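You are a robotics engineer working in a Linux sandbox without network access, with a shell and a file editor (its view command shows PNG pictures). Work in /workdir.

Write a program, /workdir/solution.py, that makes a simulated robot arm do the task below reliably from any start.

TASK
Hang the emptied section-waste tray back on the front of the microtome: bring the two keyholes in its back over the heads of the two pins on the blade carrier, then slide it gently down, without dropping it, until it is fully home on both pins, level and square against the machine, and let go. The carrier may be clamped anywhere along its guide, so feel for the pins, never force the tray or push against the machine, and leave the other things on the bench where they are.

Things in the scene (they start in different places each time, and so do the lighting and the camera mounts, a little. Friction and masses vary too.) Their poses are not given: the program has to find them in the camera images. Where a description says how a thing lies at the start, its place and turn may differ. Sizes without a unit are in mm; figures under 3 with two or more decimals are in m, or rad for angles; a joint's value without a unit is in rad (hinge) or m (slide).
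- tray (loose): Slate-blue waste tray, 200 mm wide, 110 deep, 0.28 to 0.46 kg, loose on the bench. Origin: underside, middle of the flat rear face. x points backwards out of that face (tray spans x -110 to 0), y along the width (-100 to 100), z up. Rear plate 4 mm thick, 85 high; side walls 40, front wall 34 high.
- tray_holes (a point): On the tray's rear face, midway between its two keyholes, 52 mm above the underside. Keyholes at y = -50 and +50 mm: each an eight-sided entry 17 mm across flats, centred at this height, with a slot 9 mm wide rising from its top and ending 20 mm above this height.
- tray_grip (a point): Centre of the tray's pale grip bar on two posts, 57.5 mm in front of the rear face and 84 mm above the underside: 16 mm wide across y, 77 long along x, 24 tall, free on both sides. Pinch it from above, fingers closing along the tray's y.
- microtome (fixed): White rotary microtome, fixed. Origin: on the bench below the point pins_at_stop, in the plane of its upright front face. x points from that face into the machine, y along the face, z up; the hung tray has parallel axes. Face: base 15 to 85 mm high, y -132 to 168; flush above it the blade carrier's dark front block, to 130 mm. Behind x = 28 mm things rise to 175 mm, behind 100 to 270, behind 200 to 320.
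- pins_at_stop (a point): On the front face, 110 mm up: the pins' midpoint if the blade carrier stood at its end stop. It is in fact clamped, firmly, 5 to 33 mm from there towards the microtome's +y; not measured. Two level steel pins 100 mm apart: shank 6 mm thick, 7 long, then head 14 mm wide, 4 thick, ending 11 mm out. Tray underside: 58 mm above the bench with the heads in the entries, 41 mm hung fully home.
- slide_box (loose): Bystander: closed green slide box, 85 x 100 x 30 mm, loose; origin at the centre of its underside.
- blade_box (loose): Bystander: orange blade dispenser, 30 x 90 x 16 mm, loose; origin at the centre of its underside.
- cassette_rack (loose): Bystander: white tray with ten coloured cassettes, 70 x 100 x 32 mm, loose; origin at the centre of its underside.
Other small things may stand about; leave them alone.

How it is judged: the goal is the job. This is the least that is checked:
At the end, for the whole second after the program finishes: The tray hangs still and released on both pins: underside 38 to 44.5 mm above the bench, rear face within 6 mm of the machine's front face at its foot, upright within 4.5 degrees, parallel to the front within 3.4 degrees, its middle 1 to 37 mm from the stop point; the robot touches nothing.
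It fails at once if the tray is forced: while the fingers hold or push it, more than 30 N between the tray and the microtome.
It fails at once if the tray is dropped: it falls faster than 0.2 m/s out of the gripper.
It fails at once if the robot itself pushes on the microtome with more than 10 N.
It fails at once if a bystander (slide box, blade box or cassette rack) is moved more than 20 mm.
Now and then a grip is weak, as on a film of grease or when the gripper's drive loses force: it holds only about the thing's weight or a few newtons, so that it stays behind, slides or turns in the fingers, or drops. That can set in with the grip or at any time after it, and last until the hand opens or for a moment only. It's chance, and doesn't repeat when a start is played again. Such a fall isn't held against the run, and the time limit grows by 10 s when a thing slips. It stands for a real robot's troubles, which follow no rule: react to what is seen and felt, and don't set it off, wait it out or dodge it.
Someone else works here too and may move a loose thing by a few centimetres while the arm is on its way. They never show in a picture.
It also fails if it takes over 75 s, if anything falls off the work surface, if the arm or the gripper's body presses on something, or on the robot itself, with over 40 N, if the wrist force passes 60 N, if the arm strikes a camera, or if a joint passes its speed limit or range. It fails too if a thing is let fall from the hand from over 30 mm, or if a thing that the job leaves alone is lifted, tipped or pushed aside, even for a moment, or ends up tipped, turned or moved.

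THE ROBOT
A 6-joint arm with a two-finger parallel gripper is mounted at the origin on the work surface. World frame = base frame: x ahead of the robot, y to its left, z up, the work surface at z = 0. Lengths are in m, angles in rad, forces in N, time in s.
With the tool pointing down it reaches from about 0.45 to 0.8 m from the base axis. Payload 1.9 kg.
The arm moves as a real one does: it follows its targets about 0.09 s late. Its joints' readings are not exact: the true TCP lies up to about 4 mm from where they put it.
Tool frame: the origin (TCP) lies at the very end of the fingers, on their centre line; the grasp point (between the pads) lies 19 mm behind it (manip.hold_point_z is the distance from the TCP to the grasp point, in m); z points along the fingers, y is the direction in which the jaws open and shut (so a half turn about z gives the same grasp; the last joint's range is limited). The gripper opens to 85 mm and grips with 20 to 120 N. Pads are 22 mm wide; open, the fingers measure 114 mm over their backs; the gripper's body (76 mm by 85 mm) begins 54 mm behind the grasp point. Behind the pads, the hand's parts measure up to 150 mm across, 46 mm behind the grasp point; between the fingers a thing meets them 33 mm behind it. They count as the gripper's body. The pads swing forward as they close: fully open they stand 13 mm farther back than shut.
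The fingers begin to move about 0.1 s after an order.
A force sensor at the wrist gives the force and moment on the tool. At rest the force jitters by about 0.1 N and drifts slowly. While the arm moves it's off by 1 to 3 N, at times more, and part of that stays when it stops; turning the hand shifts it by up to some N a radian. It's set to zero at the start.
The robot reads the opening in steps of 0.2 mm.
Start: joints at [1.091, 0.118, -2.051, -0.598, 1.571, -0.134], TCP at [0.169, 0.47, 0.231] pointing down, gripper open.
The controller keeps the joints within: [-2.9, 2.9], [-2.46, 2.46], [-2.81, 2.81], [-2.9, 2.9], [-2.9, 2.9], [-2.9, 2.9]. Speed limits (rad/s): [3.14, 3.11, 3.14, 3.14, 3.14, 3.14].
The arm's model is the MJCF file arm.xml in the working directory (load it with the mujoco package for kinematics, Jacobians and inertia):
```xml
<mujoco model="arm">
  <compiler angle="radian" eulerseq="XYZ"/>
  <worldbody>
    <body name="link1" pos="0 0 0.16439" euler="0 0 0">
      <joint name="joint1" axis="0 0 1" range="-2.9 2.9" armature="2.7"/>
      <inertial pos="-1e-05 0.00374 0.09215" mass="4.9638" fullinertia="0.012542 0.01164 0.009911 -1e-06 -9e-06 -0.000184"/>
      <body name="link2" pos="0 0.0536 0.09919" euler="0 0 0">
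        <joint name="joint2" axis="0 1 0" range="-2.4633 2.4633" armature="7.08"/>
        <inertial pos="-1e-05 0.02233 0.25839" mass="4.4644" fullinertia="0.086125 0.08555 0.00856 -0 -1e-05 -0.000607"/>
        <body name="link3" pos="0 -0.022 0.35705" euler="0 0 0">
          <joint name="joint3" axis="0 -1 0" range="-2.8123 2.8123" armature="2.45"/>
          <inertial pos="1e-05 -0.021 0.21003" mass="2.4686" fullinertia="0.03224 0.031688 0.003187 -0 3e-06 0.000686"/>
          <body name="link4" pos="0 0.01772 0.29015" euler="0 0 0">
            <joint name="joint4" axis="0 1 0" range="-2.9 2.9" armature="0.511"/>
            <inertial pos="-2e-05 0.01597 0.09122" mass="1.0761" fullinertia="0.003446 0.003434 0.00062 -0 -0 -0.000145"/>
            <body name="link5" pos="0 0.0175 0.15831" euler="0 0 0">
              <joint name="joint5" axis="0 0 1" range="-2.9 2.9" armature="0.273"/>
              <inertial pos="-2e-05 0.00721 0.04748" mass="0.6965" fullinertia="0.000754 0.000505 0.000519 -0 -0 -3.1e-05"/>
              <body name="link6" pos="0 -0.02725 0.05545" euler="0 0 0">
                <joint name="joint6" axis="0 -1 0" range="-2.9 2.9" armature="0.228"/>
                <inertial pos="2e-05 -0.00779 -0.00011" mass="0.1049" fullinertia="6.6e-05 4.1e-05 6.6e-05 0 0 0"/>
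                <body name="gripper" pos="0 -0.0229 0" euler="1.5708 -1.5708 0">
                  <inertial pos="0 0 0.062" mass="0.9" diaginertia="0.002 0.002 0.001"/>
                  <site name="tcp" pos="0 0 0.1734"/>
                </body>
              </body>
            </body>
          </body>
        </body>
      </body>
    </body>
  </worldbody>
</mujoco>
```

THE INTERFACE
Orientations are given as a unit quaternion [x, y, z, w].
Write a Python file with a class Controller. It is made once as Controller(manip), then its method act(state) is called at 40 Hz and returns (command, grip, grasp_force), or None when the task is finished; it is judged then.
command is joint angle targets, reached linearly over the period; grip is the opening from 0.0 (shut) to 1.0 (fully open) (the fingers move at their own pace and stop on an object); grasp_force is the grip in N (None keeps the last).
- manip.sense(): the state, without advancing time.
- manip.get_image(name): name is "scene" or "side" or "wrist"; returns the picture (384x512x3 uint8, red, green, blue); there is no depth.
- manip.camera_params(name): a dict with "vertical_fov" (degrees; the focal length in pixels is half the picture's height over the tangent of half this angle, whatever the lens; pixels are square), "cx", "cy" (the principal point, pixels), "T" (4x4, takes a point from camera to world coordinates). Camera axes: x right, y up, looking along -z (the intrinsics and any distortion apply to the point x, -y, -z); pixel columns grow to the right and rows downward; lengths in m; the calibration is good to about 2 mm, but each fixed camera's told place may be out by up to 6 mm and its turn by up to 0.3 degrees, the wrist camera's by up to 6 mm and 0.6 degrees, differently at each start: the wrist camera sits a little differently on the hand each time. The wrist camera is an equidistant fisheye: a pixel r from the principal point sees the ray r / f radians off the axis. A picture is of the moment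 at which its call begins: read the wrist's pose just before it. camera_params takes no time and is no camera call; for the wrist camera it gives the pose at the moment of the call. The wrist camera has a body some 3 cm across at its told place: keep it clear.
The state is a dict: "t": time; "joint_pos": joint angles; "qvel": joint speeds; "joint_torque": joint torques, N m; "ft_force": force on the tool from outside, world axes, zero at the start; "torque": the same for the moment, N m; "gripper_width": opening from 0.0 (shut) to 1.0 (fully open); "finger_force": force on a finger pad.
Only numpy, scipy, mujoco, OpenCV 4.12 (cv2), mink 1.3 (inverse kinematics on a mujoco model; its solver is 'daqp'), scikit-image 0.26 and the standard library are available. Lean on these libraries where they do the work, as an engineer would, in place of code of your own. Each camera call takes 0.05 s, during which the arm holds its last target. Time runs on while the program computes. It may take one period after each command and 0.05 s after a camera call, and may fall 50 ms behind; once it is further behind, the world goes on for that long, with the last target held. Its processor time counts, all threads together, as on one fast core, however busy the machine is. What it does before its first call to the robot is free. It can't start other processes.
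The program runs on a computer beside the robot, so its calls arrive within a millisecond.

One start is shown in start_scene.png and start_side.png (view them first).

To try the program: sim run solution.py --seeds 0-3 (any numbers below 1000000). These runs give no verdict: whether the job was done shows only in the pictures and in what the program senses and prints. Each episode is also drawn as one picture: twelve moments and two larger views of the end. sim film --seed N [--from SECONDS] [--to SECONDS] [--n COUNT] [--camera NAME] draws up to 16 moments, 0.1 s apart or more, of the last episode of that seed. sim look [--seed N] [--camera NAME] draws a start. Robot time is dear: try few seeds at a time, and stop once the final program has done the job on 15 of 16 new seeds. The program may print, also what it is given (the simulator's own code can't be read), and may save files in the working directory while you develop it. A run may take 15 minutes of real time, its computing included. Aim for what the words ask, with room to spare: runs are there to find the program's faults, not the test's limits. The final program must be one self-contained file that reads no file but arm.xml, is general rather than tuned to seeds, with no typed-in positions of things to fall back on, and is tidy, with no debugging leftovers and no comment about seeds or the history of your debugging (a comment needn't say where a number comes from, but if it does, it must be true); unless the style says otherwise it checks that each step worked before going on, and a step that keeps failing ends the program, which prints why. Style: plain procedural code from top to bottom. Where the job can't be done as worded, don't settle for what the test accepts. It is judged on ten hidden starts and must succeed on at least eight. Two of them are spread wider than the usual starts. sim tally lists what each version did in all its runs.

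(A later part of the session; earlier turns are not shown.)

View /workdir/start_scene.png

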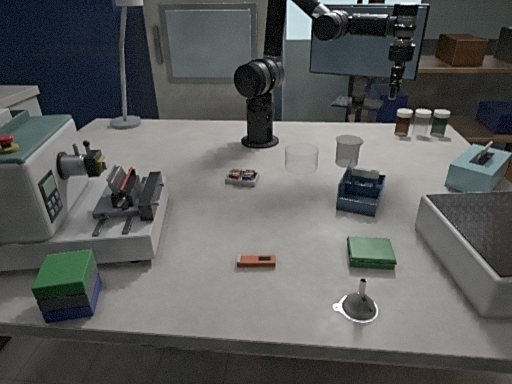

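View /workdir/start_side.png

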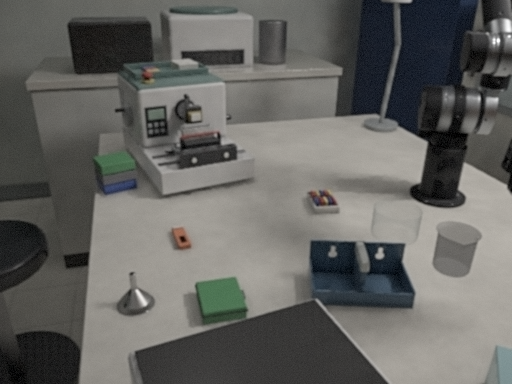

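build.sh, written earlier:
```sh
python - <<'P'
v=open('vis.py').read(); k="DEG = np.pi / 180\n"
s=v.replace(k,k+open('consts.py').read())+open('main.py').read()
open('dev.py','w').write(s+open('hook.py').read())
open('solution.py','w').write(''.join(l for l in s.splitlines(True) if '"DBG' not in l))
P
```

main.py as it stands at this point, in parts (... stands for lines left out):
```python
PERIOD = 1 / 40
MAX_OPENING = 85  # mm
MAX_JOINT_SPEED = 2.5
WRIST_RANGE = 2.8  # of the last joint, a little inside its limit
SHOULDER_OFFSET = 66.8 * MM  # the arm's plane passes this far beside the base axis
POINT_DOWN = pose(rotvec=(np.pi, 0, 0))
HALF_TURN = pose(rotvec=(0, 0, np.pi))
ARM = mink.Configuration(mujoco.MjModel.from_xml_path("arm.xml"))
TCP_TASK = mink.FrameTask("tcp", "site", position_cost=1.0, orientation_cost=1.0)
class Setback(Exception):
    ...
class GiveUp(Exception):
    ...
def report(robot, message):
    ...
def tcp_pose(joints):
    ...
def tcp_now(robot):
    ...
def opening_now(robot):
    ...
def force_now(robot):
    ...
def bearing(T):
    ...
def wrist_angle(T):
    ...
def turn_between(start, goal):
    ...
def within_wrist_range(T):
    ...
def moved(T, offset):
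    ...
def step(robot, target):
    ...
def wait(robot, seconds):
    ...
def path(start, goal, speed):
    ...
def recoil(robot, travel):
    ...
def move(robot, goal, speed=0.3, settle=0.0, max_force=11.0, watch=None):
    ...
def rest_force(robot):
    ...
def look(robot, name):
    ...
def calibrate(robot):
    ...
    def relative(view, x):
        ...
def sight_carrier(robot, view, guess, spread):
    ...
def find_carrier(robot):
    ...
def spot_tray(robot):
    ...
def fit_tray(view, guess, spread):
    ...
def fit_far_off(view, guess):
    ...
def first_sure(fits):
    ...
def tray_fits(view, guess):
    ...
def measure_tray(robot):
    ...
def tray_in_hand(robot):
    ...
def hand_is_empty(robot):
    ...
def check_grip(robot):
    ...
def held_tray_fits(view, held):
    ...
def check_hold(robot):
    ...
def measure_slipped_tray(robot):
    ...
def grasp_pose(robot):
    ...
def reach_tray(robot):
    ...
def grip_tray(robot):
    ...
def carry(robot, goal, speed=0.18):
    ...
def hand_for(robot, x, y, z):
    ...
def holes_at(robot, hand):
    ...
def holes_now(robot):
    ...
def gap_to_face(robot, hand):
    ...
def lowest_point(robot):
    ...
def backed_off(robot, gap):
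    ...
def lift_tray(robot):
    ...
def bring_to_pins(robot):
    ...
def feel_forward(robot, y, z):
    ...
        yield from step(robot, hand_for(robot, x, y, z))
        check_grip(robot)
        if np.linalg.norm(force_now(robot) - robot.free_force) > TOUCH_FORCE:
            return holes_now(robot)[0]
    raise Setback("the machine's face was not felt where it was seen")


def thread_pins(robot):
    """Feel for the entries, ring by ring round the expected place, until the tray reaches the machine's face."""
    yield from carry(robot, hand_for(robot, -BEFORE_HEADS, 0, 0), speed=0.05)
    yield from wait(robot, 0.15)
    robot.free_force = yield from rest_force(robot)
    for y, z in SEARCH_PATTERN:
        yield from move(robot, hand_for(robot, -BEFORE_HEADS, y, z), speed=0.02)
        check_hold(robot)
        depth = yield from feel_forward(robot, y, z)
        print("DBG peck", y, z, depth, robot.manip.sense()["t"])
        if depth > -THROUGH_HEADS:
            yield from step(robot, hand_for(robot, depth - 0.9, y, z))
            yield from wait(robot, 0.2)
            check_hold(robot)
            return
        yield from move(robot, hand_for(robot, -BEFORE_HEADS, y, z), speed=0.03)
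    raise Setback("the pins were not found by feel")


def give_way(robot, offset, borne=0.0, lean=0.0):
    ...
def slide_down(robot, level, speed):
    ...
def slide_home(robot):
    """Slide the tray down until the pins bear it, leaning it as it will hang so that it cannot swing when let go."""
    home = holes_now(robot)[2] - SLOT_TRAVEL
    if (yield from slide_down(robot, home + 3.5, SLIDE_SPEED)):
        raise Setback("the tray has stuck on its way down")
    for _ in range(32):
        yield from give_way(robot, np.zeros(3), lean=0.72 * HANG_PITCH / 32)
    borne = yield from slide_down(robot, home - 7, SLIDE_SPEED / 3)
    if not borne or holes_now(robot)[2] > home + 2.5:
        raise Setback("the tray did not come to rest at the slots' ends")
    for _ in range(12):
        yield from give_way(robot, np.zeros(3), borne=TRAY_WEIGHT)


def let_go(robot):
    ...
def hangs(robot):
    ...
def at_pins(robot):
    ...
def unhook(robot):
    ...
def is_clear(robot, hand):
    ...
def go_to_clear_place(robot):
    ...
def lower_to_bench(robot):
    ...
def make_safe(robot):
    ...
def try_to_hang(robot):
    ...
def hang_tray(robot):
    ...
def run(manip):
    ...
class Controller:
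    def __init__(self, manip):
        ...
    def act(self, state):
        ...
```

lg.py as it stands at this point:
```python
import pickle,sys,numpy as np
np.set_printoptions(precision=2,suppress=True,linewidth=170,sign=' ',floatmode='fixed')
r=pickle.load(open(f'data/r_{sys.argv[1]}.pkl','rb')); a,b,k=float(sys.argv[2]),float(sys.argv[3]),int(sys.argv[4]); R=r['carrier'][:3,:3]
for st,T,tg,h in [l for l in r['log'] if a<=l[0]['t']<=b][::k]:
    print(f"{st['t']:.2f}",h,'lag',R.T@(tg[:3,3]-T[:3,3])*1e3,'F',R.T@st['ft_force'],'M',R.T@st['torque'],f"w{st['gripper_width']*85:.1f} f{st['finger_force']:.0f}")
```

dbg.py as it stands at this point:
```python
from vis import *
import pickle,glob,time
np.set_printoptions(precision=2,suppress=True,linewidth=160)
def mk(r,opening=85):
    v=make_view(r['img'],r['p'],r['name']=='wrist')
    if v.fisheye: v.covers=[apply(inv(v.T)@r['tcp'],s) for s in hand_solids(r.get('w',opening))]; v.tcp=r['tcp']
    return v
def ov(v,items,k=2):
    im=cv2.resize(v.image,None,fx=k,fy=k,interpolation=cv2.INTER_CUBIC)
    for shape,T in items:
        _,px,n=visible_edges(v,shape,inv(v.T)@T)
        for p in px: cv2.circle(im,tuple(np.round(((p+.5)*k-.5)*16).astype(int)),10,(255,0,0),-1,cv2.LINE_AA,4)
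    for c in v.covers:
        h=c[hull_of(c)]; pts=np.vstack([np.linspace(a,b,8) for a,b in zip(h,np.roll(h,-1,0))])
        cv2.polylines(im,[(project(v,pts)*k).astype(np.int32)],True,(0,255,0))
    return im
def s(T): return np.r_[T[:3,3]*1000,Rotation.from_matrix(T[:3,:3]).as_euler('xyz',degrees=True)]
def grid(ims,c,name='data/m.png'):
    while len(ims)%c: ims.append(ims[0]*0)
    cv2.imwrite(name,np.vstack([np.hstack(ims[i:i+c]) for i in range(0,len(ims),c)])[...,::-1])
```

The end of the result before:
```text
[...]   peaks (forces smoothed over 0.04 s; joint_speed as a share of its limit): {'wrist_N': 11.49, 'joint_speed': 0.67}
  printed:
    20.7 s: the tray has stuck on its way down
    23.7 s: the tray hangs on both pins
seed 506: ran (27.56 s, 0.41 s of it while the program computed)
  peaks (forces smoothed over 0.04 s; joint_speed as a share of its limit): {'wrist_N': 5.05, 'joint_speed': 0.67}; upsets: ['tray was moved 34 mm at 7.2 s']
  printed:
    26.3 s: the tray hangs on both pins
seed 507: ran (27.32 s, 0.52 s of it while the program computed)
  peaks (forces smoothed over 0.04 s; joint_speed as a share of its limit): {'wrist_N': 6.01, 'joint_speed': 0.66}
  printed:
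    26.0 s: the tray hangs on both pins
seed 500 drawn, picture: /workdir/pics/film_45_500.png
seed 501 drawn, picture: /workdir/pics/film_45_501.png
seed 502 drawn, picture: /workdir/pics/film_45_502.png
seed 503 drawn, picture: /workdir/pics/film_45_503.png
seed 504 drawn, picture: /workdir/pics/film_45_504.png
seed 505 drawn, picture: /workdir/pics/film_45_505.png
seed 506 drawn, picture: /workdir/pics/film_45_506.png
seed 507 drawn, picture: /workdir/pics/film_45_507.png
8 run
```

```bash
cd /workdir; mv data/r_* old/; sim run dev.py --seeds 505; f=$(ls data/r_* | sed 's/.*r_//;s/.pkl//'); python lg.py $f 18.8 23.5 3
```

```text
seed 505: ran (33.82 s, 0.33 s of it while the program computed)
  peaks (forces smoothed over 0.04 s; joint_speed as a share of its limit): {'wrist_N': 5.68, 'joint_speed': 0.67}
  printed:
    10.1 s: the grip has lost its force
    DBG hangs 0.0 [ 0. -0.  0. -0.  0. -0.]
    DBG peck 0 0 0.3289713783154751 26.525
    DBG borne [ -1.66   0.27 -17.63] [-0.8  -0.99  3.22]
    DBG hangs 0.9457831325301205 [ 0.01  0.43 -0.21  0.19 -0.    0.12]
    32.5 s: the tray hangs on both pins
    data/r_26303.pkl C [517.55 -69.08 111.    -0.01  -0.31 -78.91] X [-4.18 -0.39  1.03  0.22  0.51 -0.05]
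    C0.98 C0.97 C0.79 T0.66 T0.62 T0.95 T0.95 T0.96 T0.98 T0.96 T0.00 T0.96 T0.95 T0.98 T0.98 T0.96 T0.93 T0.94 T0.91 T0.91 T0.99 T0.99 T0.99 T0.99 T0.99 T0.99 T0.88 T0.88 T0.94 T0.95 T0.94 C0.85 T0.94 T0.95 T0.98 T0.95
seed 505 drawn, picture: /workdir/pics/film_46_505.png
1 run
18.82 [-213.17  123.83    4.12] lag [-0.44  0.02  0.03] F [ 1.06 -0.11 -3.89] M [-0.00 -0.12 -0.00] w15.3 f59
18.89 [-212.83  124.02    4.12] lag [-0.73  0.03  0.03] F [ 0.05  0.40 -3.51] M [-0.01  0.00  0.03] w15.3 f59
18.97 [-212.43  125.40    4.14] lag [-0.75  0.02  0.01] F [-0.00  0.14 -3.84] M [ 0.01 -0.04  0.01] w15.3 f59
19.04 [-211.83  127.34    4.12] lag [-0.74  0.03  0.02] F [ 0.52  0.60 -3.87] M [ 0.02 -0.02  0.00] w15.3 f59
19.17 [-210.13  131.84    4.10] lag [-0.73  0.04  0.04] F [-0.83  0.39 -3.95] M [ 0.02 -0.03 -0.04] w15.3 f59
19.24 [-209.40  133.67    4.10] lag [-0.64  0.04  0.06] F [-0.69 -0.07 -3.97] M [ 0.01 -0.01  0.02] w15.3 f59
19.32 [-207.38  137.65    4.13] lag [-0.59  0.03  0.04] F [-0.57 -0.49 -3.79] M [-0.00 -0.04  0.01] w15.3 f59
19.39 [-204.64  141.93    4.12] lag [-0.59  0.03  0.04] F [-0.66 -0.18 -4.12] M [ 0.01 -0.03 -0.01] w15.3 f59
19.47 [-201.00  146.55    4.10] lag [-0.58  0.04  0.05] F [ 0.21  0.19 -4.07] M [ 0.02 -0.02 -0.02] w15.3 f59
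19.59 [-194.69  152.67    4.11] lag [-0.58  0.04  0.04] F [ 0.04 -0.07 -3.60] M [ 0.00 -0.03  0.00] w15.3 f59
19.67 [-190.97  155.56    4.13] lag [-0.49  0.04  0.04] F [ 0.44 -0.29 -3.40] M [-0.00 -0.01  0.02] w15.3 f59
19.74 [-184.54  159.42    4.14] lag [-0.47  0.02  0.03] F [ 0.36  0.64 -3.93] M [-0.02 -0.02 -0.01] w15.3 f59
19.82 [-177.52  162.38    4.14] lag [-0.47  0.03  0.04] F [-0.32  0.99 -3.22] M [-0.00 -0.03 -0.02] w15.3 f59
19.94 [-164.45  165.19    4.15] lag [-0.45  0.02  0.03] F [ 0.08  0.36 -4.23] M [-0.02 -0.03 -0.06] w15.3 f59
20.02 [-160.16  165.39    4.13] lag [-0.47  0.03  0.04] F [-0.05  0.22 -4.14] M [-0.02 -0.00  0.04] w15.3 f59
20.09 [-152.84  165.03    4.18] lag [-0.46 -0.00 -0.00] F [ 0.73 -0.24 -3.32] M [-0.02 -0.02  0.01] w15.3 f59
20.17 [-144.79  163.45    4.17] lag [-0.45 -0.01 -0.01] F [ 0.50 -0.41 -4.02] M [-0.04 -0.01  0.01] w15.3 f59
20.24 [-137.03  160.69    4.20] lag [-0.45 -0.03 -0.05] F [-0.27 -0.34 -4.58] M [-0.02 -0.01 -0.00] w15.3 f59
20.37 [-126.31  154.44    4.17] lag [-0.47 -0.05 -0.06] F [ 0.02 -0.18 -4.46] M [-0.03 -0.02 -0.05] w15.3 f59
20.44 [-123.22  151.93    4.13] lag [-0.47 -0.03 -0.03] F [ 0.63  0.10 -4.46] M [-0.01  0.00  0.03] w15.3 f59
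20.52 [-117.94  146.70    4.12] lag [-0.47 -0.05 -0.05] F [-0.28 -0.01 -5.16] M [-0.02 -0.01 -0.02] w15.3 f59
20.59 [-113.77  141.34    4.09] lag [-0.47 -0.04 -0.04] F [ 0.56  0.45 -4.20] M [-0.03 -0.00 -0.01] w15.3 f59
20.67 [-110.38  135.66    4.08] lag [-0.45 -0.05 -0.06] F [ 0.71 -0.58 -3.33] M [-0.04  0.00 -0.02] w15.3 f59
20.79 [-107.06  128.34    4.09] lag [-0.61 -0.03 -0.07] F [-0.11 -0.08 -4.16] M [-0.03 -0.00 -0.03] w15.3 f59
20.87 [-105.97  124.98    4.08] lag [-0.64 -0.02 -0.06] F [-0.36  0.11 -4.39] M [-0.02  0.01  0.01] w15.3 f59
20.94 [-104.82  120.43    4.08] lag [-0.73 -0.02 -0.06] F [ 0.10  0.12 -3.54] M [-0.01  0.01 -0.01] w15.3 f59
21.02 [-104.19  116.74    4.09] lag [-0.78 -0.01 -0.06] F [ 1.04  0.33 -3.82] M [-0.01  0.01 -0.01] w15.3 f59
21.14 [-103.76  112.08    4.06] lag [-0.84  0.01 -0.04] F [ 0.45  0.28 -4.34] M [-0.04  0.01 -0.03] w15.3 f59
21.22 [-103.64  111.04    4.09] lag [-0.92  0.00 -0.05] F [-0.02 -0.09 -3.82] M [-0.02  0.03  0.01] w15.3 f59
21.29 [-103.37  109.82    4.16] lag [-1.02 -0.23 -0.07] F [ 0.13  0.10 -3.52] M [ 0.01  0.02  0.00] w15.3 f59
21.37 [-103.31  109.06    3.93] lag [ 1.06 -3.84  0.02] F [-0.28 -0.33 -4.35] M [-0.05  0.03  0.01] w15.3 f59
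21.44 [-103.37  107.72    4.27] lag [  5.64 -10.73  -0.64] F [ 0.05  1.08 -3.41] M [ 0.12  0.06 -0.01] w15.3 f59
21.52 [-101.73  101.38    3.76] lag [ 10.50 -16.27  -0.60] F [-0.23  0.84 -3.89] M [ 0.10  0.11 -0.02] w15.3 f59
21.59 [-96.77  91.04   3.22] lag [ 13.45 -20.30  -0.62] F [-0.76  0.51 -4.44] M [ 0.07  0.09  0.00] w15.3 f59
21.72 [-85.04  68.69   2.21] lag [ 10.33 -13.87  -0.19] F [ 1.45 -1.93 -5.11] M [-0.28 -0.14 -0.01] w15.3 f59
21.79 [-79.90  59.86   2.23] lag [ 13.86 -20.98  -0.82] F [ 0.09  1.99 -3.85] M [ 0.14  0.11 -0.01] w15.3 f59
21.87 [-72.06  46.98   2.15] lag [ 13.93 -22.45  -1.27] F [ 0.72  1.17 -3.77] M [ 0.07  0.03  0.00] w15.3 f59
21.94 [-63.89  30.97   1.05] lag [ 12.22 -18.40  -0.64] F [ 0.69 -0.63 -3.40] M [-0.07 -0.00  0.00] w15.3 f59
22.02 [-56.65  17.27   0.43] lag [  9.44 -13.00  -0.34] F [ 0.99 -0.11 -3.88] M [-0.10 -0.03 -0.01] w15.3 f59
22.14 [-49.31   3.98   0.09] lag [ 4.18 -3.70 -0.14] F [ 0.95 -0.72 -4.18] M [-0.13  0.01 -0.02] w15.3 f59
22.22 [-47.12   1.95   0.45] lag [ 2.13 -1.90 -0.46] F [ 1.53 -0.25 -3.54] M [-0.02 -0.02 -0.01] w15.3 f59
22.29 [-46.01   0.64   0.22] lag [ 1.01 -0.60 -0.23] F [ 0.74 -0.37 -3.63] M [-0.05 -0.00 -0.00] w15.3 f59
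22.37 [-45.73   0.41   0.12] lag [ 0.73 -0.39 -0.13] F [ 0.36  0.26 -3.89] M [-0.01  0.02 -0.02] w15.3 f59
22.44 [-45.57   0.55   0.26] lag [ 0.57 -0.50 -0.26] F [ 0.28  0.43 -3.97] M [-0.02  0.02 -0.00] w15.3 f59
22.65 [-45.30   0.91   0.07] lag [ 0.74 -0.18 -0.06] F [ 0.44  0.09 -3.96] M [-0.01  0.02 -0.02] w15.3 f59
22.73 [-45.01   0.82   0.03] lag [ 2.88 -0.15 -0.03] F [ 0.03  0.14 -3.79] M [ 0.00  0.06 -0.01] w15.3 f59
22.80 [-43.51   0.64   0.03] lag [ 5.55 -0.04 -0.04] F [-0.63  0.42 -3.62] M [ 0.00  0.08 -0.01] w15.3 f59
22.88 [-40.21   0.17   0.00] lag [ 7.57  0.31 -0.03] F [ 0.26  0.15 -4.33] M [-0.02  0.05 -0.01] w15.3 f59
22.95 [-35.44  -0.54  -0.01] lag [ 8.52  0.88 -0.03] F [-0.18  0.18 -4.30] M [-0.04  0.05  0.01] w15.3 f59
23.07 [-26.91  -0.24   1.12] lag [ 5.33  0.39 -1.07] F [ 0.91 -0.39 -4.10] M [-0.03  0.00 -0.01] w15.3 f59
23.15 [-23.15   0.29   1.38] lag [ 5.74 -0.22 -1.32] F [-0.00  0.07 -4.03] M [-0.02  0.05 -0.02] w15.3 f59
23.23 [-18.76   0.54   1.27] lag [ 3.79 -0.48 -1.21] F [-0.06 -0.42 -4.05] M [-0.02 -0.00  0.00] w15.3 f59
23.30 [-15.52   0.25   0.75] lag [ 1.03 -0.26 -0.72] F [ 0.31 -0.80 -3.86] M [-0.02 -0.02  0.01] w15.3 f59
23.38 [-14.20   0.09   0.42] lag [-0.30 -0.13 -0.40] F [ 0.40 -0.35 -4.27] M [-0.03 -0.02  0.01] w15.3 f59
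23.45 [-14.12  -0.00   0.24] lag [-0.37 -0.03 -0.23] F [ 0.10 -0.30 -4.12] M [-0.02  0.01  0.01] w15.3 f59
```

```bash
cd /workdir; python - <<'E'
s=open('main.py').read()
def rep(a,b):
    global s
    assert a in s,a
    s=s.replace(a,b)
rep('''            yield from step(robot, hand_for(robot, depth - 0.9, y, z))
            yield from wait(robot, 0.2)
''','''            yield from ease_off(robot, depth, y, z)
''')
rep('''def thread_pins(robot):''','''def ease_off(robot, depth, y, z):
    """Come 1 mm off the face that was touched at `depth`, aiming farther back until the joints have unstuck."""
    for _ in range(round(1.5 / PERIOD)):
        yield from step(robot, hand_for(robot, depth - 2.5, y, z))
        if robot.carrier[:3, 0] @ (force_now(robot) - robot.free_force) > -1.0:
            break
    yield from step(robot, hand_for(robot, depth - 1.0, y, z))
    yield from wait(robot, 0.3)


def thread_pins(robot):''')
rep('''    if (yield from slide_down(robot, home + 3.5, SLIDE_SPEED)):
        raise Setback("the tray has stuck on its way down")
''','''    for speed in (SLIDE_SPEED, SLIDE_SPEED / 2, SLIDE_SPEED / 2):
        if not (yield from slide_down(robot, home + 3.5, speed)):
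            break
        print("DBG caught", holes_now(robot))
        for _ in range(16):  # a shank may have caught on the way into its slot
            yield from give_way(robot, np.zeros(3))
    else:
        raise Setback("the tray has stuck on its way down")
''')
open('main.py','w').write(s)
E
sh build.sh; mv data/r_* old/; sim run dev.py --seeds 112,504,505 | grep -v -e drawn -e "^    C[01]"; python - <<'E'
import pickle,glob,numpy as np
np.set_printoptions(precision=2,suppress=True,linewidth=170,sign=' ',floatmode='fixed')
for f in sorted(glob.glob('data/r_*')):
    r=pickle.load(open(f,'rb')); R=r['carrier'][:3,:3]; print(f)
    for st,T,tg,h in [l for l in r['log'] if l[3] is not None and l[3][0]>-3 and abs(l[3][1])<9][10::6]:
        print(f"{st['t']:.2f}",h,'lag',R.T@(tg[:3,3]-T[:3,3])*1e3,'F',R.T@st['ft_force'],f"f{st['finger_force']:.0f}")
E
```

```text
seed 112: ran (27.07 s, 0.79 s of it while the program computed)
  peaks (forces smoothed over 0.04 s; joint_speed as a share of its limit): {'wrist_N': 5.38, 'joint_speed': 0.65}
  printed:
    DBG peck 0 0 0.31509267461731333 19.2917
    DBG borne [ -1.48   0.39 -17.94] [-0.89 -0.77  3.01]
    DBG hangs 0.9667673716012085 [ 0.51  0.44 -0.66  0.24 -0.28  0.16]
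    25.8 s: the tray hangs on both pins
    data/r_28409.pkl C [ 532.5  -120.05  110.96   -0.03   -0.   -101.35] X [-3.21 -0.24 -1.17 -0.14  0.21 -0.63]
seed 504: ran (25.62 s, 0.75 s of it while the program computed)
  peaks (forces smoothed over 0.04 s; joint_speed as a share of its limit): {'wrist_N': 5.44, 'joint_speed': 0.65}
  printed:
    DBG peck 0 0 0.3980229058607389 18.1
    DBG borne [ -1.45   0.28 -17.89] [-1.3  -1.24  3.13]
    DBG hangs 0.9440993788819876 [ 0.52  0.16 -0.06  0.18 -0.15  0.09]
    24.3 s: the tray hangs on both pins
    data/r_28411.pkl C [495.33 -77.02 111.06   0.05  -0.21 -85.48] X [ 3.73  5.2   1.76 -0.22 -0.14 -0.39]
seed 505: ran (33.84 s, 0.62 s of it while the program computed)
  peaks (forces smoothed over 0.04 s; joint_speed as a share of its limit): {'wrist_N': 4.41, 'joint_speed': 0.67}
  printed:
    10.2 s: the grip has lost its force
    DBG hangs 0.0 [ 0.  0.  0.  0. -0.  0.]
    DBG peck 0 0 0.277066750355003 26.2417
    DBG borne [ -1.5    0.21 -17.63] [-2.23 -1.15  3.36]
    DBG hangs 0.9369369369369369 [ 0.07  0.19 -0.13  0.08 -0.    0.08]
    32.5 s: the tray hangs on both pins
    data/r_28413.pkl C [517.54 -69.07 111.09   0.08  -0.33 -78.83] X [-4.26 -0.41  1.15  0.22  0.5  -0.05]
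3 run
data/r_28409.pkl
18.97 [-1.37 -0.01 -0.02] lag [ 0.67  0.01  0.01] F [ 0.29 -0.01 -3.17] f58
19.12 [-0.46  0.00 -0.01] lag [ 0.66 -0.01 -0.00] F [-0.02 -0.13 -3.08] f58
19.27 [ 0.29  0.02 -0.02] lag [ 0.80  0.02  0.00] F [-1.71 -0.08 -2.82] f59
19.42 [ 0.27 -0.04 -0.02] lag [-2.46  0.04  0.01] F [-1.49  0.44 -2.98] f58
19.57 [-0.02 -0.21 -0.03] lag [-0.67  0.07  0.02] F [-0.83  0.51 -3.40] f58
19.72 [-0.13 -0.24 -0.03] lag [-0.56  0.08  0.02] F [-0.50  0.43 -3.31] f58
19.87 [-0.13 -0.24 -0.03] lag [-0.56  0.09  0.02] F [-0.66  0.32 -3.36] f58
20.07 [-0.17  0.02  0.17] lag [-0.52 -0.11 -1.68] F [-0.20  0.29 -3.46] f58
20.22 [-0.46  1.21  0.72] lag [-0.22 -1.19 -3.71] F [-0.09  0.33 -3.16] f58
20.37 [-0.64  0.56 -2.18] lag [-0.04 -0.56 -2.33] F [ 0.39 -0.17 -3.09] f58
20.52 [-0.71  0.18 -4.56] lag [ 0.03 -0.19 -1.45] F [ 0.47 -0.20 -3.40] f58
20.67 [-0.71  0.11 -6.29] lag [ 0.02 -0.11 -1.23] F [ 0.45 -0.21 -3.40] f58
20.82 [-0.73  0.06 -7.89] lag [ 0.04 -0.05 -1.12] F [ 0.43  0.19 -3.50] f58
20.97 [-0.73  0.03 -9.44] lag [ 0.05 -0.02 -1.07] F [ 0.33  0.24 -3.60] f58
21.12 [ -0.74   0.02 -10.96] lag [ 0.05 -0.01 -1.05] F [-0.18  0.28 -3.24] f58
21.27 [ -0.74   0.01 -12.48] lag [ 0.06  0.00 -1.03] F [ 0.44  0.17 -2.86] f58
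21.42 [ -0.81  -0.03 -13.88] lag [-0.04  0.06 -0.11] F [ 0.21  0.21 -3.34] f58
21.57 [ -0.91   0.05 -13.86] lag [-0.08  0.08 -0.12] F [ 0.36  0.49 -3.08] f58
21.72 [ -1.10  -0.07 -13.84] lag [-0.04  0.14 -0.14] F [ 0.29  0.26 -3.30] f58
21.87 [ -1.21  -0.19 -13.93] lag [-0.07  0.22 -0.05] F [ 0.30  0.34 -3.46] f58
22.02 [ -1.32  -0.30 -14.02] lag [-0.10  0.31  0.03] F [ 0.24 -0.00 -3.45] f58
22.17 [ -1.47  -0.41 -14.11] lag [-0.01  0.41  0.01] F [ 0.34  0.12 -3.07] f58
22.32 [ -1.56  -0.28 -14.40] lag [ 0.10  0.28 -0.14] F [ 0.55  0.01 -3.36] f58
22.47 [ -1.57  -0.12 -14.79] lag [ 0.10  0.13 -0.25] F [ 0.36  0.02 -3.68] f58
22.62 [ -1.56   0.05 -15.17] lag [ 0.09 -0.04 -0.38] F [ 0.04  0.10 -3.48] f58
22.77 [ -1.55   0.22 -15.54] lag [ 0.08 -0.20 -0.51] F [ 0.04  0.34 -3.36] f58
22.92 [ -1.55   0.39 -15.90] lag [ 0.09 -0.37 -0.64] F [ 0.30  0.12 -3.07] f58
23.07 [ -1.55   0.54 -16.30] lag [ 0.09 -0.52 -0.75] F [ 0.40  0.13 -3.11] f58
23.22 [ -1.45   0.28 -16.95] lag [-0.01 -0.27 -0.57] F [ 0.21  0.10 -3.00] f58
23.37 [ -1.46   0.09 -17.61] lag [-0.00 -0.08 -0.41] F [ 0.27  0.08 -3.04] f58
23.52 [ -1.45   0.28 -17.86] lag [-0.01 -0.26 -0.63] F [-0.34 -0.34 -1.01] f59
23.67 [ -1.49   0.47 -18.00] lag [-0.01 -0.46 -0.60] F [-1.39 -1.26  1.98] f59
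23.82 [ -1.47   0.47 -18.03] lag [-0.08 -0.48 -0.51] F [-1.42 -0.25  2.31] f59
data/r_28411.pkl
17.75 [-1.45  0.02  0.03] lag [ 0.60 -0.02 -0.02] F [-0.33 -0.54 -3.29] f59
17.90 [-0.54  0.01  0.02] lag [ 0.59 -0.01 -0.01] F [-0.35 -0.91 -3.21] f59
18.05 [ 0.29  0.02  0.01] lag [ 0.66 -0.01 -0.01] F [-1.10 -0.76 -3.16] f59
18.20 [ 0.36  0.03 -0.04] lag [-0.97  0.01  0.04] F [-0.90 -0.32 -3.70] f59
18.35 [ 0.30 -0.07 -0.05] lag [-0.90  0.00  0.04] F [-1.96 -0.41 -3.30] f59
18.50 [ 0.29 -0.08 -0.05] lag [-0.89  0.01  0.04] F [-1.92 -0.36 -3.32] f59
18.70 [ 0.29 -0.15 -0.30] lag [-0.98  0.07 -1.21] F [-1.85 -0.53 -3.06] f59
18.85 [ 0.13  0.24 -1.72] lag [-0.86 -0.29 -1.29] F [-0.75 -0.86 -3.12] f59
19.00 [-0.10  0.82 -2.82] lag [-0.63 -0.85 -1.67] F [-0.30 -0.86 -3.40] f59
19.15 [-0.48  0.25 -4.79] lag [-0.27 -0.26 -1.20] F [-0.58 -0.63 -3.48] f59
19.30 [-0.63  0.14 -6.36] lag [-0.11 -0.14 -1.13] F [ 0.01 -0.59 -3.00] f59
19.45 [-0.71  0.06 -7.92] lag [-0.03 -0.06 -1.08] F [-0.20 -0.65 -3.24] f59
19.60 [-0.70  0.04 -9.42] lag [-0.04 -0.04 -1.07] F [-0.28 -0.35 -3.50] f59
19.75 [ -0.74   0.01 -10.96] lag [-0.00 -0.00 -1.03] F [ 0.01 -0.64 -3.64] f59
19.90 [ -0.74   0.01 -12.45] lag [-0.00 -0.01 -1.05] F [-0.35 -0.53 -3.58] f59
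20.05 [ -0.83  -0.06 -13.84] lag [-0.08  0.04 -0.13] F [-0.34 -0.45 -3.43] f59
20.20 [ -0.91   0.00 -13.77] lag [-0.14 -0.01 -0.20] F [-0.22 -0.69 -3.34] f59
20.35 [ -1.11   0.05 -13.70] lag [-0.09 -0.04 -0.27] F [-0.09 -0.30 -3.77] f59
20.50 [ -1.26   0.01 -13.75] lag [-0.09 -0.01 -0.23] F [-0.06 -0.49 -3.85] f59
20.65 [ -1.36   0.01 -13.76] lag [-0.13 -0.01 -0.22] F [-0.10 -0.71 -3.64] f59
20.80 [ -1.51  -0.00 -13.78] lag [-0.03 -0.00 -0.31] F [-0.14 -0.57 -3.45] f59
20.95 [ -1.61   0.02 -14.19] lag [ 0.09 -0.01 -0.35] F [ 0.06 -0.25 -3.85] f59
21.10 [ -1.61   0.02 -14.70] lag [ 0.08 -0.01 -0.34] F [-0.45 -0.48 -3.64] f59
21.25 [ -1.62   0.02 -15.18] lag [ 0.09 -0.01 -0.35] F [-0.47 -0.52 -3.46] f59
21.40 [ -1.61   0.04 -15.67] lag [ 0.08 -0.03 -0.36] F [-0.28 -0.66 -3.70] f59
21.55 [ -1.61   0.03 -16.18] lag [ 0.09 -0.02 -0.36] F [-0.25 -0.41 -3.74] f59
21.70 [ -1.62   0.03 -16.69] lag [ 0.09 -0.02 -0.35] F [-0.50 -0.81 -3.43] f59
21.85 [ -1.62   0.03 -17.19] lag [ 0.10 -0.02 -0.35] F [-0.09 -0.70 -3.51] f59
22.00 [ -1.51  -0.00 -17.66] lag [-0.01  0.01 -0.35] F [-0.58 -0.89 -3.42] f59
22.15 [ -1.46   0.24 -17.87] lag [-0.07 -0.23 -0.56] F [-1.23 -1.75 -0.28] f60
22.30 [ -1.45   0.34 -17.97] lag [-0.16 -0.39 -0.41] F [-1.97 -1.95  1.94] f60
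22.45 [ -1.46   0.30 -17.98] lag [-0.24 -0.39 -0.33] F [-1.89 -0.99  1.85] f60
data/r_28413.pkl
25.92 [-1.46 -0.00  0.01] lag [ 0.61  0.00 -0.01] F [ 0.44  0.01 -4.17] f59
26.07 [-0.55 -0.02 -0.01] lag [ 0.60  0.01  0.01] F [ 0.34  0.06 -3.99] f59
26.22 [ 0.21  0.01 -0.03] lag [ 0.74  0.01  0.03] F [-2.06  0.43 -3.60] f59
26.37 [ 0.28 -0.01 -0.07] lag [-2.51  0.01  0.06] F [-1.88  0.38 -4.57] f59
26.52 [ 0.00 -0.07 -0.06] lag [-0.73 -0.06  0.05] F [-0.56  0.31 -4.33] f59
26.67 [-0.12 -0.04 -0.04] lag [-0.61 -0.10  0.04] F [-0.25  0.38 -3.90] f59
26.82 [-0.12 -0.05 -0.06] lag [-0.60 -0.09  0.06] F [-0.31  0.35 -3.82] f59
27.02 [-0.10  0.00 -0.05] lag [-0.62 -0.10 -1.45] F [-0.12  0.10 -3.61] f59
27.17 [-0.34  0.31 -1.12] lag [-0.38 -0.36 -1.86] F [ 0.25  0.32 -3.86] f59
27.32 [-0.64  0.02 -3.28] lag [-0.08 -0.03 -1.21] F [ 0.73  0.01 -4.09] f59
27.47 [-0.69  0.01 -4.90] lag [-0.03 -0.02 -1.09] F [ 0.37 -0.21 -3.80] f59
27.62 [-0.71  0.01 -6.43] lag [-0.01 -0.01 -1.06] F [ 0.12 -0.14 -3.60] f59
27.77 [-0.73 -0.01 -7.96] lag [ 0.00  0.01 -1.04] F [ 0.34 -0.02 -3.93] f59
27.92 [-0.72 -0.01 -9.46] lag [-0.00  0.01 -1.04] F [ 0.27 -0.08 -3.95] f59
28.07 [ -0.72  -0.01 -10.96] lag [ 0.00  0.01 -1.04] F [ 0.57 -0.52 -4.12] f59
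28.22 [ -0.74   0.00 -12.45] lag [ 0.01 -0.00 -1.05] F [ 0.42 -0.36 -4.00] f59
28.37 [ -0.84   0.02 -13.84] lag [-0.05 -0.01 -0.15] F [ 0.11 -0.02 -4.28] f59
28.52 [ -0.91   0.17 -13.79] lag [-0.12 -0.02 -0.19] F [ 0.09 -0.36 -4.24] f59
28.67 [ -1.09   0.14 -13.71] lag [-0.09 -0.06 -0.27] F [ 0.18 -0.22 -4.32] f59
28.82 [ -1.23   0.07 -13.75] lag [-0.09 -0.02 -0.23] F [ 0.64  0.02 -3.82] f59
28.97 [ -1.35   0.03 -13.77] lag [-0.11 -0.00 -0.22] F [ 0.25 -0.10 -4.20] f59
29.12 [ -1.49   0.02 -13.79] lag [-0.02 -0.01 -0.30] F [ 0.16  0.27 -4.22] f59
29.27 [ -1.60   0.02 -14.21] lag [ 0.10 -0.01 -0.33] F [ 0.63  0.02 -4.06] f59
29.42 [ -1.59   0.05 -14.67] lag [ 0.08 -0.04 -0.36] F [ 0.46  0.00 -3.93] f59
29.57 [ -1.59   0.04 -15.18] lag [ 0.09 -0.03 -0.36] F [ 0.48  0.08 -3.98] f59
29.72 [ -1.59   0.04 -15.69] lag [ 0.09 -0.03 -0.35] F [ 0.56 -0.10 -4.09] f59
29.87 [ -1.60   0.04 -16.18] lag [ 0.10 -0.03 -0.35] F [ 0.23  0.05 -4.03] f59
30.02 [ -1.58   0.03 -16.67] lag [ 0.08 -0.03 -0.36] F [-0.07 -0.15 -3.75] f59
30.17 [ -1.51   0.00 -17.16] lag [ 0.01  0.00 -0.35] F [-0.11 -0.47 -4.01] f59
30.32 [ -1.50   0.10 -17.54] lag [-0.01 -0.09 -0.44] F [-0.91 -0.79 -1.91] f60
30.47 [ -1.47   0.28 -17.65] lag [-0.16 -0.31 -0.40] F [-3.36 -1.99  1.77] f60
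30.62 [ -1.49   0.25 -17.67] lag [-0.31 -0.31 -0.29] F [-2.95 -0.71  1.40] f60
```

```bash
cd /workdir; python lg.py 28413 9.7 11.2 3 | awk '{print $1,$(NF-1),$NF}' | tr '\n' ';'; echo; python lg.py 28413 10.0 10.3 1; cp old/r_26303.pkl data/; python lg.py 26303 9.7 11.2 3 | awk '{print $1,$(NF-1),$NF}' | tr '\n' ';'; echo; grep -c DBG solution.py; sim run solution.py --seeds 600-607 | grep -v drawn
```

```text
9.71 w41.7 f0;9.78 w29.8 f0;9.86 w18.2 f0;9.93 w15.1 f60;10.01 w15.1 f60;10.13 w15.4 f31;10.26 w15.8 f15;10.33 w15.8 f14;10.41 w15.8 f15;10.48 w15.8 f15;10.56 w15.8 f15;10.63 w15.8 f16;10.71 w15.8 f15;10.78 w15.8 f15;10.86 w15.8 f15;10.93 w15.8 f15;11.01 w15.3 f59;11.08 w15.3 f58;11.16 w15.8 f9;
10.01 None lag [-0.04  0.01  0.23] F [-0.05 -0.13  0.40] M [ 0.16 -0.07  0.00] w15.1 f60
10.08 [-375.80  131.27  -57.20] lag [-0.04  0.01  0.36] F [ 0.05 -0.07  0.33] M [ 0.16 -0.07  0.01] w15.1 f60
10.11 [-375.80  131.27  -57.19] lag [-0.03  0.02  0.72] F [ 0.07 -0.19  0.30] M [ 0.15 -0.08 -0.00] w15.1 f60
10.13 [-375.81  131.24  -57.26] lag [-0.02  0.05  1.40] F [-0.31 -0.60 -0.96] M [ 0.19  0.00  0.01] w15.4 f31
10.16 [-375.81  131.23  -57.25] lag [-0.02  0.06  2.24] F [-0.32 -0.65 -1.81] M [ 0.07 -0.01  0.02] w15.6 f20
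10.23 [-375.81  131.40  -56.87] lag [-0.02 -0.06  1.77] F [ 0.08 -0.55 -1.89] M [ 0.02 -0.01 -0.00] w15.8 f15
10.26 [-375.83  131.50  -56.48] lag [ 0.00 -0.16  1.15] F [ 0.35 -0.41 -1.64] M [ 0.02 -0.01  0.02] w15.8 f15
10.28 [-375.84  131.55  -56.13] lag [ 0.01 -0.20  0.43] F [ 0.04 -0.07 -1.39] M [ 0.01 -0.00  0.00] w15.8 f15
9.72 w15.3 f60;9.84 w15.3 f60;9.92 w15.4 f32;9.99 w15.6 f22;10.07 w15.6 f20;10.19 w15.6 f16;10.27 w15.6 f15;10.34 w15.4 f21;10.42 w15.4 f21;10.49 w15.4 f22;10.57 w15.4 f24;10.64 w15.4 f25;10.72 w15.4 f26;10.79 w15.6 f26;10.87 w15.6 f21;10.94 w15.6 f21;11.02 w15.6 f21;11.09 w15.6 f21;11.17 w15.6 f21;
0
seed 600: ran (26.54 s, 0.39 s of it while the program computed)
  peaks (forces smoothed over 0.04 s; joint_speed as a share of its limit): {'wrist_N': 4.56, 'joint_speed': 0.67}
  printed:
    25.2 s: the tray hangs on both pins
seed 601: ran (25.43 s, 0.51 s of it while the program computed)
  peaks (forces smoothed over 0.04 s; joint_speed as a share of its limit): {'wrist_N': 4.59, 'joint_speed': 0.65}
  printed:
    24.1 s: the tray hangs on both pins
seed 602: ran (26.5 s, 0.4 s of it while the program computed)
  peaks (forces smoothed over 0.04 s; joint_speed as a share of its limit): {'wrist_N': 5.05, 'joint_speed': 0.65}
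  printed:
    25.2 s: the tray hangs on both pins
seed 603: ran (30.82 s, 0.67 s of it while the program computed)
  peaks (forces smoothed over 0.04 s; joint_speed as a share of its limit): {'wrist_N': 5.06, 'joint_speed': 0.67}
  printed:
    29.5 s: the tray hangs on both pins
seed 604: ran (27.61 s, 0.71 s of it while the program computed)
  peaks (forces smoothed over 0.04 s; joint_speed as a share of its limit): {'wrist_N': 5.53, 'joint_speed': 0.64}; upsets: ['tray was moved 19 mm at 1.7 s']
  printed:
    26.3 s: the tray hangs on both pins
seed 605: ran (27.55 s, 0.17 s of it while the program computed)
  peaks (forces smoothed over 0.04 s; joint_speed as a share of its limit): {'wrist_N': 4.91, 'joint_speed': 0.66}
  printed:
    26.2 s: the tray hangs on both pins
seed 606: ran (26.32 s, 0.29 s of it while the program computed)
  peaks (forces smoothed over 0.04 s; joint_speed as a share of its limit): {'wrist_N': 4.92, 'joint_speed': 0.67}; upsets: ['tray was moved 31 mm at 1.2 s']
  printed:
    25.0 s: the tray hangs on both pins
seed 607: ran (27.76 s, 0.46 s of it while the program computed)
  peaks (forces smoothed over 0.04 s; joint_speed as a share of its limit): {'wrist_N': 4.5, 'joint_speed': 0.64}; upsets: ['tray was moved 21 mm at 1.4 s']
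  printed:
    26.5 s: the tray hangs on both pins
8 run
```

```bash
cd /workdir; sim run solution.py --seeds 608-615 | grep -v drawn; python - <<'E'
import cv2,glob,numpy as np
ims=[]
for k in range(600,616):
    im=cv2.imread(glob.glob(f'pics/film_*_{k}.png')[0])[675:]
    t=np.hstack([im[120:340,170:470],im[90:310,750:1050]]).copy(); cv2.putText(t,str(k),(5,20),0,.7,(0,255,255),2); ims.append(t)
ims+= [ims[0]*0]*2
cv2.imwrite('data/m.png',np.vstack([np.hstack(ims[i:i+3]) for i in range(0,18,3)]))
E
sim tally | tail -25
```

View /workdir/data/m.png

```text
seed 608: ran (27.12 s, 0.68 s of it while the program computed)
  peaks (forces smoothed over 0.04 s; joint_speed as a share of its limit): {'wrist_N': 5.19, 'joint_speed': 0.66}; upsets: ['tray was moved 16 mm at 1.5 s']
  printed:
    25.8 s: the tray hangs on both pins
seed 609: ran (27.5 s, 0.62 s of it while the program computed)
  peaks (forces smoothed over 0.04 s; joint_speed as a share of its limit): {'wrist_N': 5.19, 'joint_speed': 0.66}; upsets: ['tray was moved 28 mm at 6.8 s']
  printed:
    26.2 s: the tray hangs on both pins
seed 610: ran (28.25 s, 0.57 s of it while the program computed)
  peaks (forces smoothed over 0.04 s; joint_speed as a share of its limit): {'wrist_N': 5.36, 'joint_speed': 0.66}
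  printed:
    26.9 s: the tray hangs on both pins
seed 611: ran (28.63 s, 0.31 s of it while the program computed)
  peaks (forces smoothed over 0.04 s; joint_speed as a share of its limit): {'wrist_N': 5.57, 'joint_speed': 0.68}
  printed:
    27.3 s: the tray hangs on both pins
seed 612: ran (26.83 s, 0.21 s of it while the program computed)
  peaks (forces smoothed over 0.04 s; joint_speed as a share of its limit): {'wrist_N': 4.85, 'joint_speed': 0.66}
  printed:
    25.5 s: the tray hangs on both pins
seed 613: ran (28.99 s, 0.62 s of it while the program computed)
  peaks (forces smoothed over 0.04 s; joint_speed as a share of its limit): {'wrist_N': 5.3, 'joint_speed': 0.65}
  printed:
    27.7 s: the tray hangs on both pins
seed 614: ran (28.55 s, 0.4 s of it while the program computed)
  peaks (forces smoothed over 0.04 s; joint_speed as a share of its limit): {'wrist_N': 4.38, 'joint_speed': 0.65}
  printed:
    27.2 s: the tray hangs on both pins
seed 615: ran (28.12 s, 0.89 s of it while the program computed)
  peaks (forces smoothed over 0.04 s; joint_speed as a share of its limit): {'wrist_N': 4.24, 'joint_speed': 0.65}; upsets: ['tray was moved 25 mm at 1.1 s']
  printed:
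    26.8 s: the tray hangs on both pins
8 run
versions 1-8: 17 runs
version 9, injA.py: 1 runs, on seeds 7; peak wrist force 14 N, highest fall 0 mm, largest shift of a thing to be left alone 0 mm
version 10, injB.py: 1 runs, on seeds 23; peak wrist force 24 N, highest fall 0 mm, largest shift of a thing to be left alone 0 mm
version 11, injC.py: 1 runs, on seeds 3; peak wrist force 36 N, highest fall 0 mm, largest shift of a thing to be left alone 0 mm
version 12, injA.py: 1 runs, on seeds 7; peak wrist force 8 N, highest fall 0 mm, largest shift of a thing to be left alone 1 mm
version 13, injB.py: 1 runs, on seeds 23; peak wrist force 6 N, highest fall 0 mm, largest shift of a thing to be left alone 0 mm
version 14, injC.py: 1 runs, on seeds 3; peak wrist force 6 N, highest fall 0 mm, largest shift of a thing to be left alone 0 mm
version 15, dev.py: 6 runs, on seeds 100-105; peak wrist force 6 N, highest fall 0 mm, largest shift of a thing to be left alone 0 mm
version 16, dev.py: 8 runs, on seeds 106-113; peak wrist force 8 N, highest fall 0 mm, largest shift of a thing to be left alone 0 mm
version 17, solution.py: 8 runs, on seeds 500-507; peak wrist force 12 N, highest fall 1 mm, largest shift of a thing to be left alone 0 mm
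version 18, dev.py: 1 runs, on seeds 505; peak wrist force 6 N, highest fall 0 mm, largest shift of a thing to be left alone 0 mm
version 19, dev.py: 3 runs, on seeds 112,504-505; peak wrist force 5 N, highest fall 0 mm, largest shift of a thing to be left alone 0 mm
version 20, solution.py as it stands: 16 runs, on seeds 600-615; peak wrist force 6 N, highest fall 0 mm, largest shift of a thing to be left alone 0 mm
```

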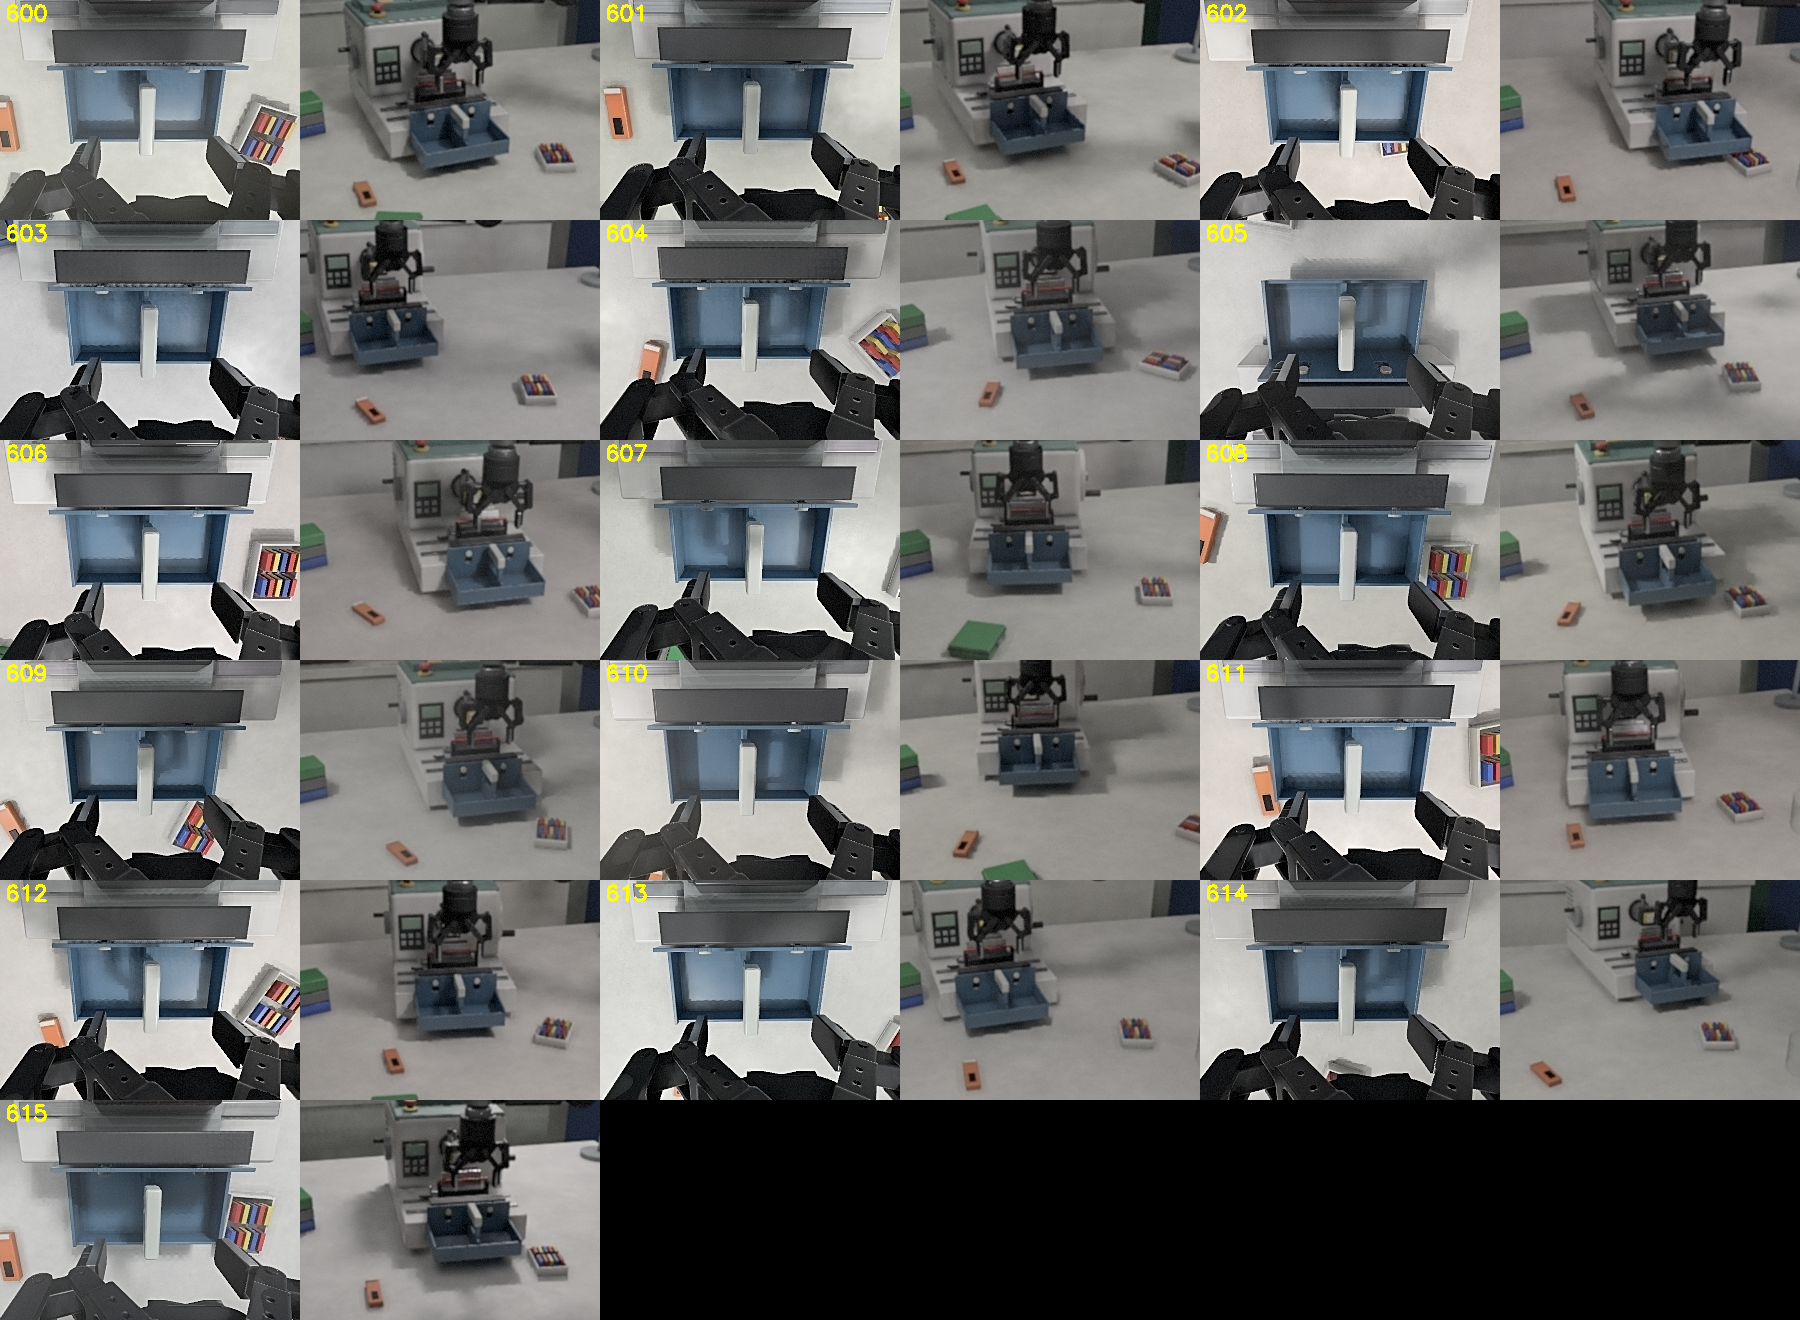

